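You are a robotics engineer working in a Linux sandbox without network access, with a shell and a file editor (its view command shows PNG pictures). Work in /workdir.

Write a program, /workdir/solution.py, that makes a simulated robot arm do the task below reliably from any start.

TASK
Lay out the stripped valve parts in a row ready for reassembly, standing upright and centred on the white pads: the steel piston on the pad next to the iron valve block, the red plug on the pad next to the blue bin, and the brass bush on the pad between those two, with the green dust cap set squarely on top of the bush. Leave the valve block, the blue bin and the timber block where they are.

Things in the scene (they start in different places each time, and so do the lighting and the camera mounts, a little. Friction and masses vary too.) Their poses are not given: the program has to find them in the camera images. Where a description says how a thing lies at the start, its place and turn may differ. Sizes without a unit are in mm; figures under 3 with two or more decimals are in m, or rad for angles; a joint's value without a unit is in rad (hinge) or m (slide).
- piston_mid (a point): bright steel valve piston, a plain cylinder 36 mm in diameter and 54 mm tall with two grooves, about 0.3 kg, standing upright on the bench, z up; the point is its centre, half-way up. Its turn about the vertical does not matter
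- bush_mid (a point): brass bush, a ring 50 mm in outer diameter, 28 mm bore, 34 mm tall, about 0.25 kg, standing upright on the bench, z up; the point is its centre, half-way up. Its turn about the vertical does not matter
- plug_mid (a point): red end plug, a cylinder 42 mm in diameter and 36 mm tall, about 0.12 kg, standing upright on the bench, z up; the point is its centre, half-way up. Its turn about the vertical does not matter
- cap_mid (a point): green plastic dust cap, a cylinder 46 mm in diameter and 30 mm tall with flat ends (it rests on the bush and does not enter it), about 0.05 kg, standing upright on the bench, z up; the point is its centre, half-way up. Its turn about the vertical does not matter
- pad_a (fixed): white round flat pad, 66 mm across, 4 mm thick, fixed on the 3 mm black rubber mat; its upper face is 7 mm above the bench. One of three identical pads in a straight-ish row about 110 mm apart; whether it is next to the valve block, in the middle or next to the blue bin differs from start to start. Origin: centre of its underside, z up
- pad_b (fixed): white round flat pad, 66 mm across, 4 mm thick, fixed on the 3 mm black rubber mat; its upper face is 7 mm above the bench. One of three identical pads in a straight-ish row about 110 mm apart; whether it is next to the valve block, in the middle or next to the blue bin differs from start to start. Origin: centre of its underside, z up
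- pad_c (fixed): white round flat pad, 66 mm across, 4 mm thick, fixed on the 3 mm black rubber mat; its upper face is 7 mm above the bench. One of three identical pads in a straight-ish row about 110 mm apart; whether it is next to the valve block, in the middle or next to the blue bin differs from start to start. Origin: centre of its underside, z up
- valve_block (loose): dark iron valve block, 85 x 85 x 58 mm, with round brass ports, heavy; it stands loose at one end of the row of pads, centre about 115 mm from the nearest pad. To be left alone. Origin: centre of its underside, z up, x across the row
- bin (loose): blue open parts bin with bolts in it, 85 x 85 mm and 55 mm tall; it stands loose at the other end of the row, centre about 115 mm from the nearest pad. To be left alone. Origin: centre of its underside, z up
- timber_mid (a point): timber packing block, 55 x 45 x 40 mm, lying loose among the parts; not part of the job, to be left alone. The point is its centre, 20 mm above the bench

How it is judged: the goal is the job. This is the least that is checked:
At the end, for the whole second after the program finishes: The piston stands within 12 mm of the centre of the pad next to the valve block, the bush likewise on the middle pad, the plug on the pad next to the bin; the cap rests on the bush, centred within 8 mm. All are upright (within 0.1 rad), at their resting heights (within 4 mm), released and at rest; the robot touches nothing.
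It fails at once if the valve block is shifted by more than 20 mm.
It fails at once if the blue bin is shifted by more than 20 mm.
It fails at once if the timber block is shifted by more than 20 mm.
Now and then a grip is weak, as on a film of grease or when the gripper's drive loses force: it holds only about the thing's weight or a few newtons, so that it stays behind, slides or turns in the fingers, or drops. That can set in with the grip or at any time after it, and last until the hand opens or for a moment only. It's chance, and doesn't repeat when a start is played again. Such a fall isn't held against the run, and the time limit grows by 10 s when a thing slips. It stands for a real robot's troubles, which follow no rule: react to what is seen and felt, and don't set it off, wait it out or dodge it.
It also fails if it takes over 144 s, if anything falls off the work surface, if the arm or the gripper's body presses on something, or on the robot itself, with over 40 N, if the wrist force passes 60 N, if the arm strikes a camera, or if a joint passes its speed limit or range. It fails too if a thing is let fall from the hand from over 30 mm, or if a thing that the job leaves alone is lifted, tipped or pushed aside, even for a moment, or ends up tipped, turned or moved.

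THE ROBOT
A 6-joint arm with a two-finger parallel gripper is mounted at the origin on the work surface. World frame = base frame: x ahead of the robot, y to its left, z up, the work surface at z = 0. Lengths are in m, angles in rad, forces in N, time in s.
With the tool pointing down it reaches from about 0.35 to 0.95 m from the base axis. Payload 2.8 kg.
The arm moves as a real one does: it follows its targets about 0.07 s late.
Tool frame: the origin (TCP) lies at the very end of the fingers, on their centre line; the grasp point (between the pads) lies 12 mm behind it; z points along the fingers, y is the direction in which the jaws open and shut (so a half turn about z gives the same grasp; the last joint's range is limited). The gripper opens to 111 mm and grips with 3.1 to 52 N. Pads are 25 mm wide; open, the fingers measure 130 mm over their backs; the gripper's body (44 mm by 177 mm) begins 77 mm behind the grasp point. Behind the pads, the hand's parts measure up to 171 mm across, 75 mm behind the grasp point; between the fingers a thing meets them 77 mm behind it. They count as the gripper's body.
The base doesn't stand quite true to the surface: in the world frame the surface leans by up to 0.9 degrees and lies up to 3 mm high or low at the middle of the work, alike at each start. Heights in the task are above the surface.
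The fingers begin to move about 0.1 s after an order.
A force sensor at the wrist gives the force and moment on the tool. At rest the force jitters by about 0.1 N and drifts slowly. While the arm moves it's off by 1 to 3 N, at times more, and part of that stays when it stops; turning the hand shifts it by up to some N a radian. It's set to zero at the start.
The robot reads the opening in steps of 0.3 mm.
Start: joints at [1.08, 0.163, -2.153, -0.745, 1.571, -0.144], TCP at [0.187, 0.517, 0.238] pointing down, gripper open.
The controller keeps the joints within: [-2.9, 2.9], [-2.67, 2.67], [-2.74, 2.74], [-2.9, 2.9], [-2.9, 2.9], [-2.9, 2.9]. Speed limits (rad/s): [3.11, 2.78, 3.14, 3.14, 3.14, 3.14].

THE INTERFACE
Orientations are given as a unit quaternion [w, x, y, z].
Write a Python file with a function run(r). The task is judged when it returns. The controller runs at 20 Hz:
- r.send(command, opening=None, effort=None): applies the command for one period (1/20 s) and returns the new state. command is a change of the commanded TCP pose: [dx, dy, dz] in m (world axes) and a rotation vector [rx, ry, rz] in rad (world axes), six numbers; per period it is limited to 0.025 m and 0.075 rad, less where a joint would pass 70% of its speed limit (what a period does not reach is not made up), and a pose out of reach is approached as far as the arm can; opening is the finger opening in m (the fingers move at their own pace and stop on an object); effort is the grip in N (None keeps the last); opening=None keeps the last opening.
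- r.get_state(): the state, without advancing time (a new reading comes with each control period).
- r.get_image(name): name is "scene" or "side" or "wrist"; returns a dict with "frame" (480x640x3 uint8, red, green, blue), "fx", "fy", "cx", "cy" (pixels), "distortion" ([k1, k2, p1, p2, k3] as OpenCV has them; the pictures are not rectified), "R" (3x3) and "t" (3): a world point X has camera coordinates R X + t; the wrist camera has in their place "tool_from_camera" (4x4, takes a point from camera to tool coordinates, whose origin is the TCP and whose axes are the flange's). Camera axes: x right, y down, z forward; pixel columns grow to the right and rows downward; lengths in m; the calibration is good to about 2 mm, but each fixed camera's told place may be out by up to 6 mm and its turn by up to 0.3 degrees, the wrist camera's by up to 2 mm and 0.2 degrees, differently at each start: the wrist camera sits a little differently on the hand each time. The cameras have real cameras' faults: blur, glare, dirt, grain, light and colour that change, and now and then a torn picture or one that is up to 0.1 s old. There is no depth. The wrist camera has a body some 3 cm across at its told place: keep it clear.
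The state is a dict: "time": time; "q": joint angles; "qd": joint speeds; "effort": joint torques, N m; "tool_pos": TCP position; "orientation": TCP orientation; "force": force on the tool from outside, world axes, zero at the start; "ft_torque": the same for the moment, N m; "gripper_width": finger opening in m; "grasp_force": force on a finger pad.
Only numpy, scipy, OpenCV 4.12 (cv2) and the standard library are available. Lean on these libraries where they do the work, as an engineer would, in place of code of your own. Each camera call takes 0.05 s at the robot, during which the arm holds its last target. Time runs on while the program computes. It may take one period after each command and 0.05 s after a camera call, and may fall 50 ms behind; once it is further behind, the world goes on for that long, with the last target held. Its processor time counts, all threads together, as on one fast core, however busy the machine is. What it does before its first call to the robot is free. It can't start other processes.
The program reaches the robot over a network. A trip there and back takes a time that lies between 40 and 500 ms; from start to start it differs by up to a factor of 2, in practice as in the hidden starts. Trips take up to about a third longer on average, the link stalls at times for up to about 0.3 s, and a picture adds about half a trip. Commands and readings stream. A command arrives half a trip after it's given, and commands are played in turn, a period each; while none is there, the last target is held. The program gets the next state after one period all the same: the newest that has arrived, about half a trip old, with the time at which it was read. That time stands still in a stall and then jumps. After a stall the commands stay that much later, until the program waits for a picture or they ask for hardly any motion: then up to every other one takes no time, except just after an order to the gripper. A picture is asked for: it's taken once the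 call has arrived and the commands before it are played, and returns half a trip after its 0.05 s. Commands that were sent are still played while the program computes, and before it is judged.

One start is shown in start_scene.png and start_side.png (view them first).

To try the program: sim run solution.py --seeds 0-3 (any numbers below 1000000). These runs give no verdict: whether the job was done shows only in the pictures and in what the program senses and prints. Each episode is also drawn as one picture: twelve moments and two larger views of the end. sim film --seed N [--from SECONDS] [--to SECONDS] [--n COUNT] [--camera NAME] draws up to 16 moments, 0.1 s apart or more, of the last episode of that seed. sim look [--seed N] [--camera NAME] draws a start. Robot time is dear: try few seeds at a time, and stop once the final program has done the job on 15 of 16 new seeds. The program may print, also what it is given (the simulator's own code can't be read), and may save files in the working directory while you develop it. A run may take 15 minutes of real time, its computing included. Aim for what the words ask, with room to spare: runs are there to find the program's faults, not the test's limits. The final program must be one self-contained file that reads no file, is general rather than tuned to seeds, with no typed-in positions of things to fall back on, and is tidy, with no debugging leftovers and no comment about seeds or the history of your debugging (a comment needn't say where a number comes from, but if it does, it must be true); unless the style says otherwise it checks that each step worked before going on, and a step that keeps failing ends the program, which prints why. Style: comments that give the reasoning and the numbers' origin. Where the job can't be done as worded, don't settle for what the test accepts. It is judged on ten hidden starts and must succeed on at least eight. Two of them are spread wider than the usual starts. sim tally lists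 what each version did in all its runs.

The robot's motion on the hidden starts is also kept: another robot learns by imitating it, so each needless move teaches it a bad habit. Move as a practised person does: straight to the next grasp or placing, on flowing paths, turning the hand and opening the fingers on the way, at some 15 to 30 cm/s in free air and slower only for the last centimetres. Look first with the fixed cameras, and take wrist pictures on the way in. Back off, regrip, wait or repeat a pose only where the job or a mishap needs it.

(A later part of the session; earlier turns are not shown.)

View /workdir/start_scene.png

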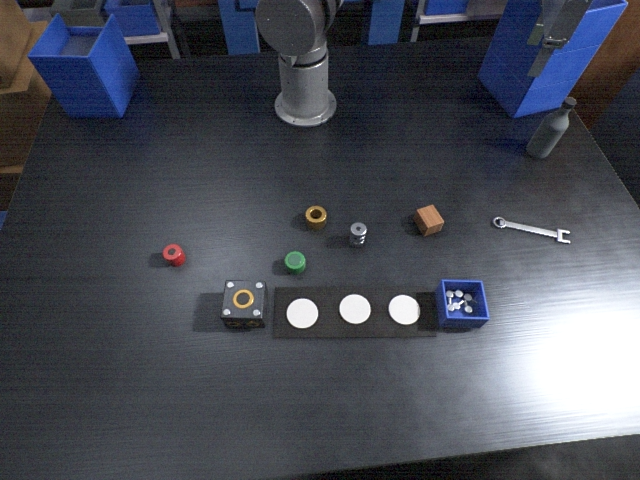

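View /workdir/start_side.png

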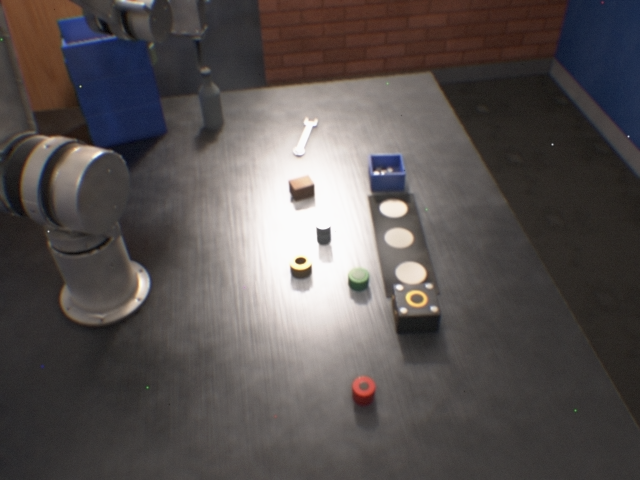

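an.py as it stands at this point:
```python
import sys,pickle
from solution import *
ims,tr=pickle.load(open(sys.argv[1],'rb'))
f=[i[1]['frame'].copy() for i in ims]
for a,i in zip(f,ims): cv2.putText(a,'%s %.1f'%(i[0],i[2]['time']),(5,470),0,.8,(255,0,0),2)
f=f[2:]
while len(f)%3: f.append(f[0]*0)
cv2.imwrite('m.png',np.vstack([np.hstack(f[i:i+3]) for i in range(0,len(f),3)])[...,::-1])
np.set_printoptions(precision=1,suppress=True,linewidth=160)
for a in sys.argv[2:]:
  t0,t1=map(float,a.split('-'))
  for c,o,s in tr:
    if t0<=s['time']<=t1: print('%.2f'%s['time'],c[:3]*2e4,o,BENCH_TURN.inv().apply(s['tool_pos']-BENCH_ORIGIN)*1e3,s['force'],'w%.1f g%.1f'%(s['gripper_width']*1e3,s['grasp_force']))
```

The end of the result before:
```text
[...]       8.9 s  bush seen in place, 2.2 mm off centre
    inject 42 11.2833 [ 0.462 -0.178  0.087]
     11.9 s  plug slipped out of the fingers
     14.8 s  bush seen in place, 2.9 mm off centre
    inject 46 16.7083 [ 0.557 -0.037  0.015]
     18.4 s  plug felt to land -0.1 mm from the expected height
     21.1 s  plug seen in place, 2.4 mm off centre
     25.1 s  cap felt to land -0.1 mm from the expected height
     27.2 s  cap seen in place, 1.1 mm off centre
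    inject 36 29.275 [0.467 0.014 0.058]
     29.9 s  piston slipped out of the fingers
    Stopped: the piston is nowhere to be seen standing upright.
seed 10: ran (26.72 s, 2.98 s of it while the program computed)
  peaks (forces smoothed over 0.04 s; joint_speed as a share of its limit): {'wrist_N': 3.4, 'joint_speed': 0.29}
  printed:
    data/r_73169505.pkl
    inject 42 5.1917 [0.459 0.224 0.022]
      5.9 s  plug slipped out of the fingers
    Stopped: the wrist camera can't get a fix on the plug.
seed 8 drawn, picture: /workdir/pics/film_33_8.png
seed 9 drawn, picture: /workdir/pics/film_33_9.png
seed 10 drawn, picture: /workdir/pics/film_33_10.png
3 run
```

```bash
cd /workdir; python3 an.py data/r_82893856.pkl; cp m.png a.png; python3 an.py data/r_100254004.pkl 16-17.2; cp m.png b.png; python3 an.py data/r_73169505.pkl 5-6; cp m.png c.png
```

View /workdir/a.png

View /workdir/b.png

View /workdir/c.png

```text
16.02 [0. 0. 0.] None [556.1 -37.2  12.5] [-0.6 -0.5  0.1] w54.6 g0.0
16.06 [0. 0. 0.] None [556.2 -37.4  12.6] [-0.6 -1.2 -0.2] w49.7 g0.2
16.12 [0. 0. 0.] None [556.4 -37.5  12.7] [-0.9 -0.6 -0.5] w44.4 g13.2
16.17 [0. 0. 0.] None [556.4 -37.4  12.7] [-1.  -0.4 -0.6] w44.4 g13.2
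16.22 [0. 0. 0.] None [556.5 -37.5  12.7] [-1.  -0.6 -0.9] w44.4 g13.2
16.27 [0. 0. 0.] None [556.6 -37.5  12.8] [-0.8 -0.6 -1. ] w44.4 g13.2
16.32 [0. 0. 0.] None [556.6 -37.5  12.8] [-0.8 -0.7 -1.2] w44.4 g13.2
16.38 [0. 0. 0.] None [556.7 -37.5  12.8] [-0.7 -0.5 -1.4] w44.4 g13.2
16.43 [0. 0. 0.] None [556.8 -37.5  12.8] [-0.8 -0.6 -1.3] w44.4 g13.2
16.47 [0. 0. 0.] None [556.8 -37.5  12.8] [-0.6 -0.6 -1.4] w44.4 g13.2
16.52 [0. 0. 0.] None [556.8 -37.5  12.9] [-0.7 -0.7 -1.4] w44.4 g13.2
16.57 [0. 0. 0.] None [556.8 -37.5  12.9] [-0.7 -0.7 -1.5] w44.4 g13.2
16.62 [0. 0. 0.] None [556.9 -37.5  12.9] [-0.6 -0.7 -1.4] w44.4 g13.2
16.68 [0. 0. 0.] None [556.9 -37.5  12.9] [-0.7 -0.6 -1.5] w44.4 g13.2
16.71 [0. 0. 0.] None [556.9 -37.5  12.9] [-0.7 -0.7 -1.4] w44.4 g13.2
16.76 [0. 0. 0.] 0.04637000000000001 [556.9 -37.5  12.9] [-0.8 -0.8 -1.4] w44.4 g13.2
16.82 [0. 0. 0.] None [556.9 -37.6  12.9] [-0.7 -0.7 -1.5] w44.4 g13.2
16.86 [0. 0. 0.] None [556.9 -37.6  12.9] [-0.7 -0.7 -1.4] w44.4 g13.2
16.93 [-0.   0.1  3.8] 0.0 [556.9 -37.6  12.9] [-0.7 -0.6 -1.4] w44.4 g13.2
16.97 [-0.1  0.2 17.6] None [556.9 -37.6  12.9] [-0.7 -0.7 -1.5] w44.9 g2.4
17.02 [-0.4  0.6 43.8] None [557.  -37.6  12.9] [-0.7 -0.8 -0.1] w45.9 g0.0
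17.07 [-0.7  1.  80. ] None [557.  -37.6  12.9] [-0.7 -0.7 -0.1] w46.2 g0.0
17.09 [  0.1   0.5 118.2] None [557.  -37.6  12.9] [-0.7 -0.7 -0.1] w46.2 g0.0
17.09 [  6.1  -5.4 144.1] None [557.  -37.6  12.9] [-0.7 -0.7 -0.1] w46.2 g0.0
5.05 [168.6 -33.   63.4] None [463.3 224.9  24.7] [ 0.6 -0.1 -0.1] w41.8 g14.0
5.11 [217.  -43.1  24.6] None [463.5 224.9  26.1] [ 0.6  0.1 -0.9] w41.8 g14.0
5.15 [251.4 -50.3  -3. ] None [462.1 224.5  25.3] [ 0.5  0.4 -0.4] w41.8 g14.0
5.19 [269.  -53.9 -17.1] None [459.3 223.6  23.9] [-0.5  0.8 -3.3] w41.8 g14.0
5.25 [273.8 -54.9 -20.9] 0.043820000000000005 [456.4 222.6  26.4] [-1.4  0.4 -3.6] w41.8 g14.0
5.30 [273.8 -54.9 -20.9] None [457.3 221.9  33.3] [ 0.3 -0.1 -1.6] w41.8 g14.0
5.36 [273.8 -54.9 -20.9] None [461.7 220.7  42.9] [-1.   0.4 -1.7] w41.8 g14.0
5.41 [273.8 -54.9 -20.9] 0.0 [470.4 219.8  50.3] [-0.4  0.8 -1.8] w41.8 g14.0
5.44 [270.9 -54.4 -22.3] None [477.8 219.   53.8] [-0.6 -0.1 -1.2] w41.8 g14.0
5.49 [258.2 -51.9 -28.3] None [490.3 217.   56.4] [-0.3  0.8 -2.1] w41.8 g14.0
5.54 [230.1 -46.4 -40.8] None [503.9 214.5  57.4] [ 0.1  0.6 -1.3] w41.8 g14.0
5.54 [186.9 -38.  -57.4] None [503.9 214.5  57.4] [ 0.1  0.6 -1.3] w41.8 g14.0
5.54 [134.6 -27.7 -72.7] None [503.9 214.5  57.4] [ 0.1  0.6 -1.3] w41.8 g14.0
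5.68 [ 82.9 -17.5 -82.1] None [542.8 206.3  53.6] [0.7 0.  0.1] w43.4 g0.0
5.76 [ 40.9  -9.1 -82.4] None [562.9 202.   50.8] [-0.3  0.4 -1. ] w43.6 g0.0
5.80 [ 14.3  -3.7 -73. ] None [574.2 199.6  49.6] [ 0.5 -1.8  0.1] w41.8 g0.6
5.84 [  2.8  -1.2 -57.1] None [585.3 197.4  48.5] [ 0.8 -0.5 -0.3] w38.0 g0.0
5.91 [  0.3  -0.5 -40.1] None [601.9 194.1  46.5] [0.6 1.4 0. ] w30.6 g0.0
5.94 [-0.   0.1  3.8] None [609.1 192.6  45. ] [1.1 0.6 0.9] w26.5 g0.0
6.00 [-0.1  0.2 17.6] None [619.  190.6  41.4] [0.6 1.  1. ] w19.4 g0.0
```

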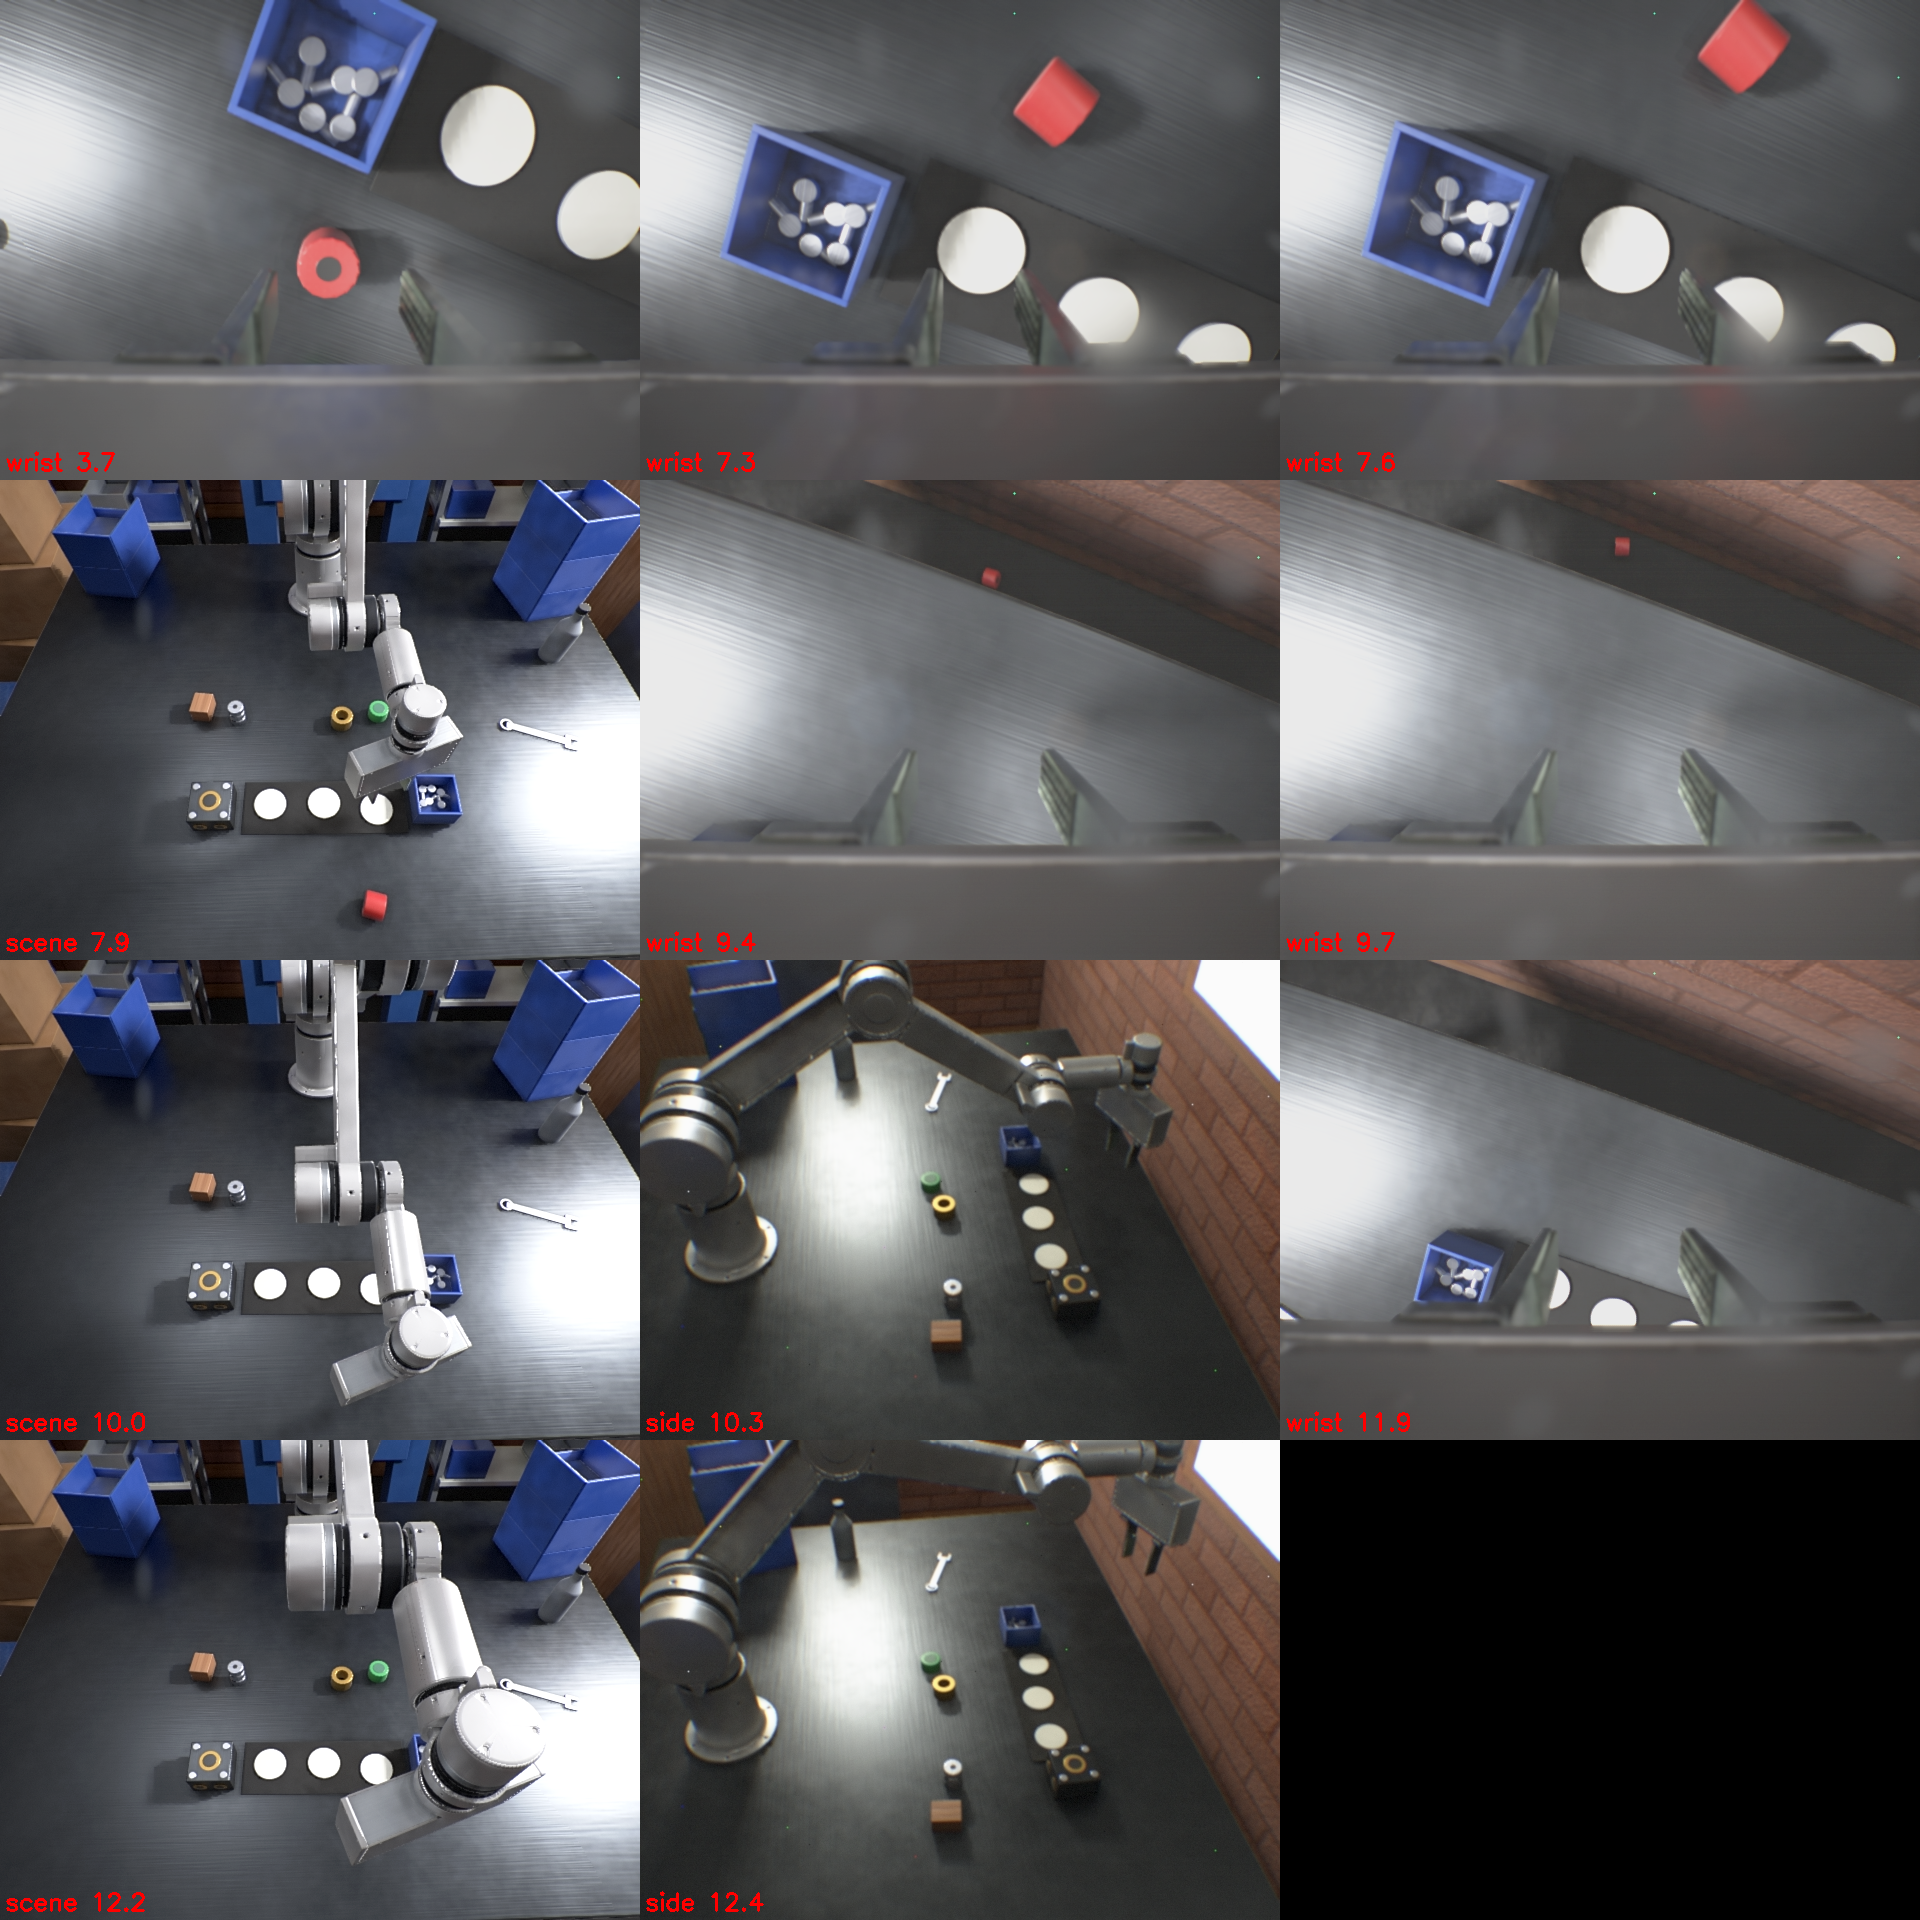

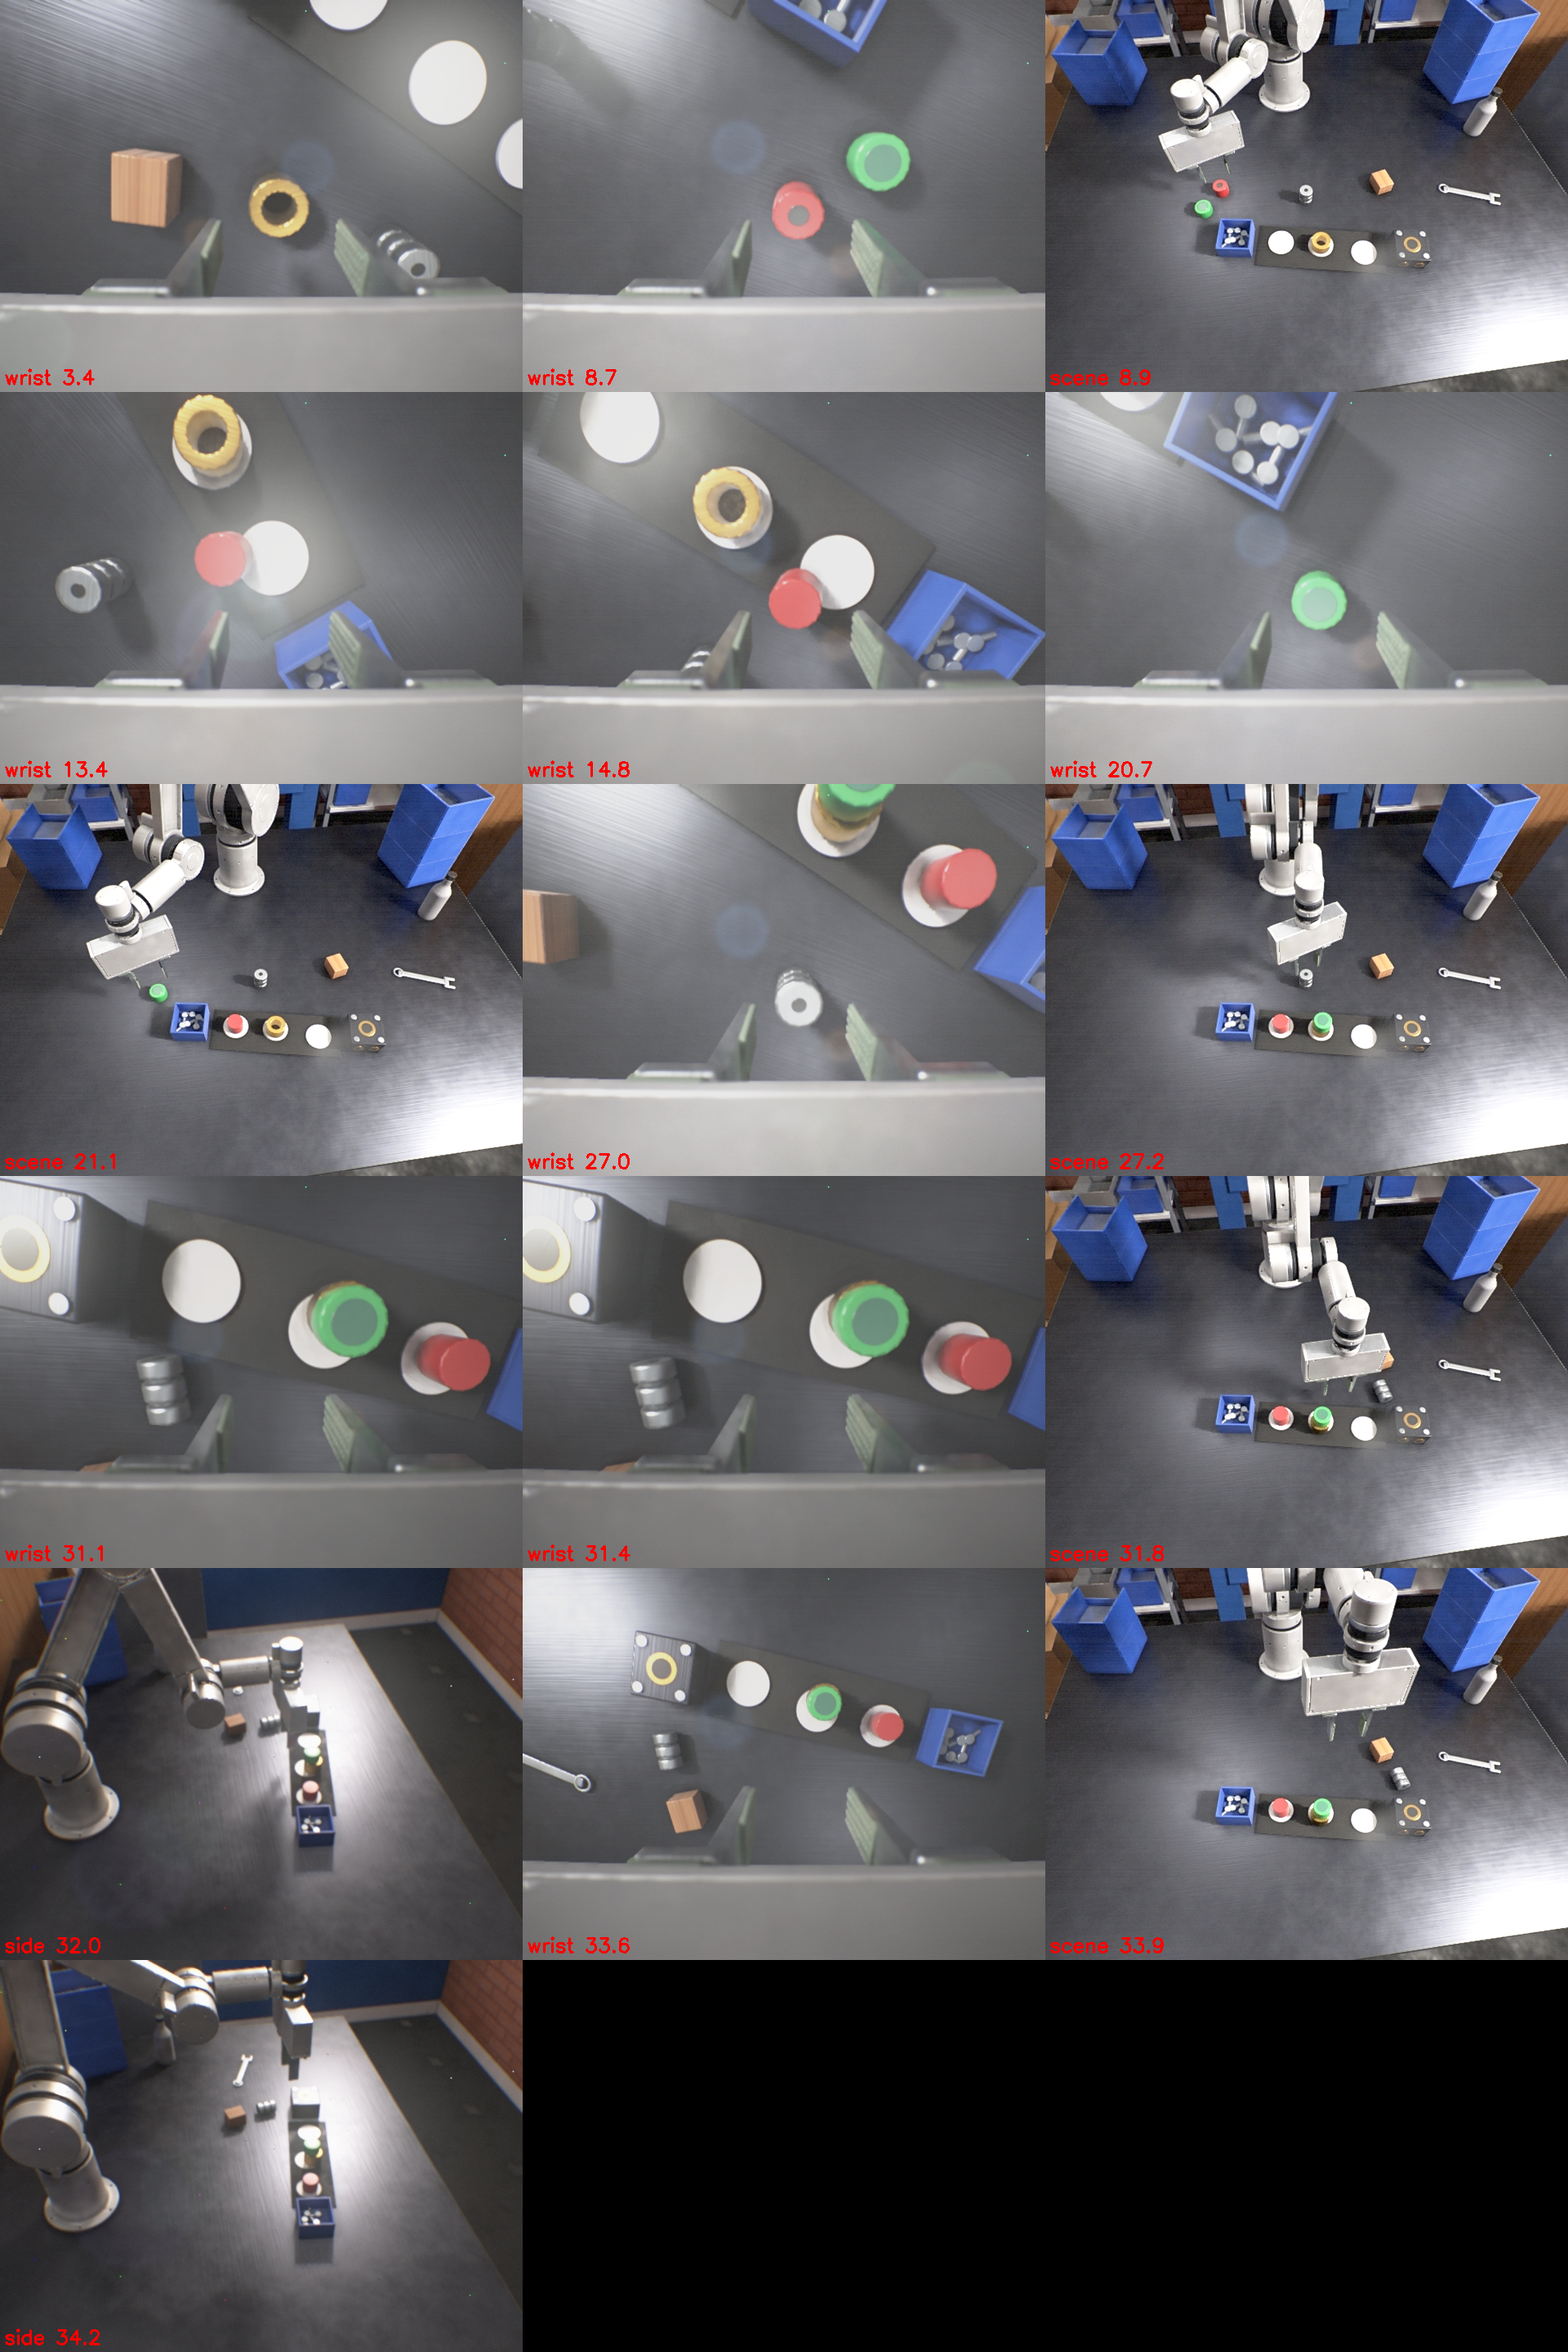

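```text
read_image /workdir/c.png failed: ret.returncode=1, ret.stderr=b'convert: the picture is 1920x4320 pixels; each side may be at most 4096\n'
```

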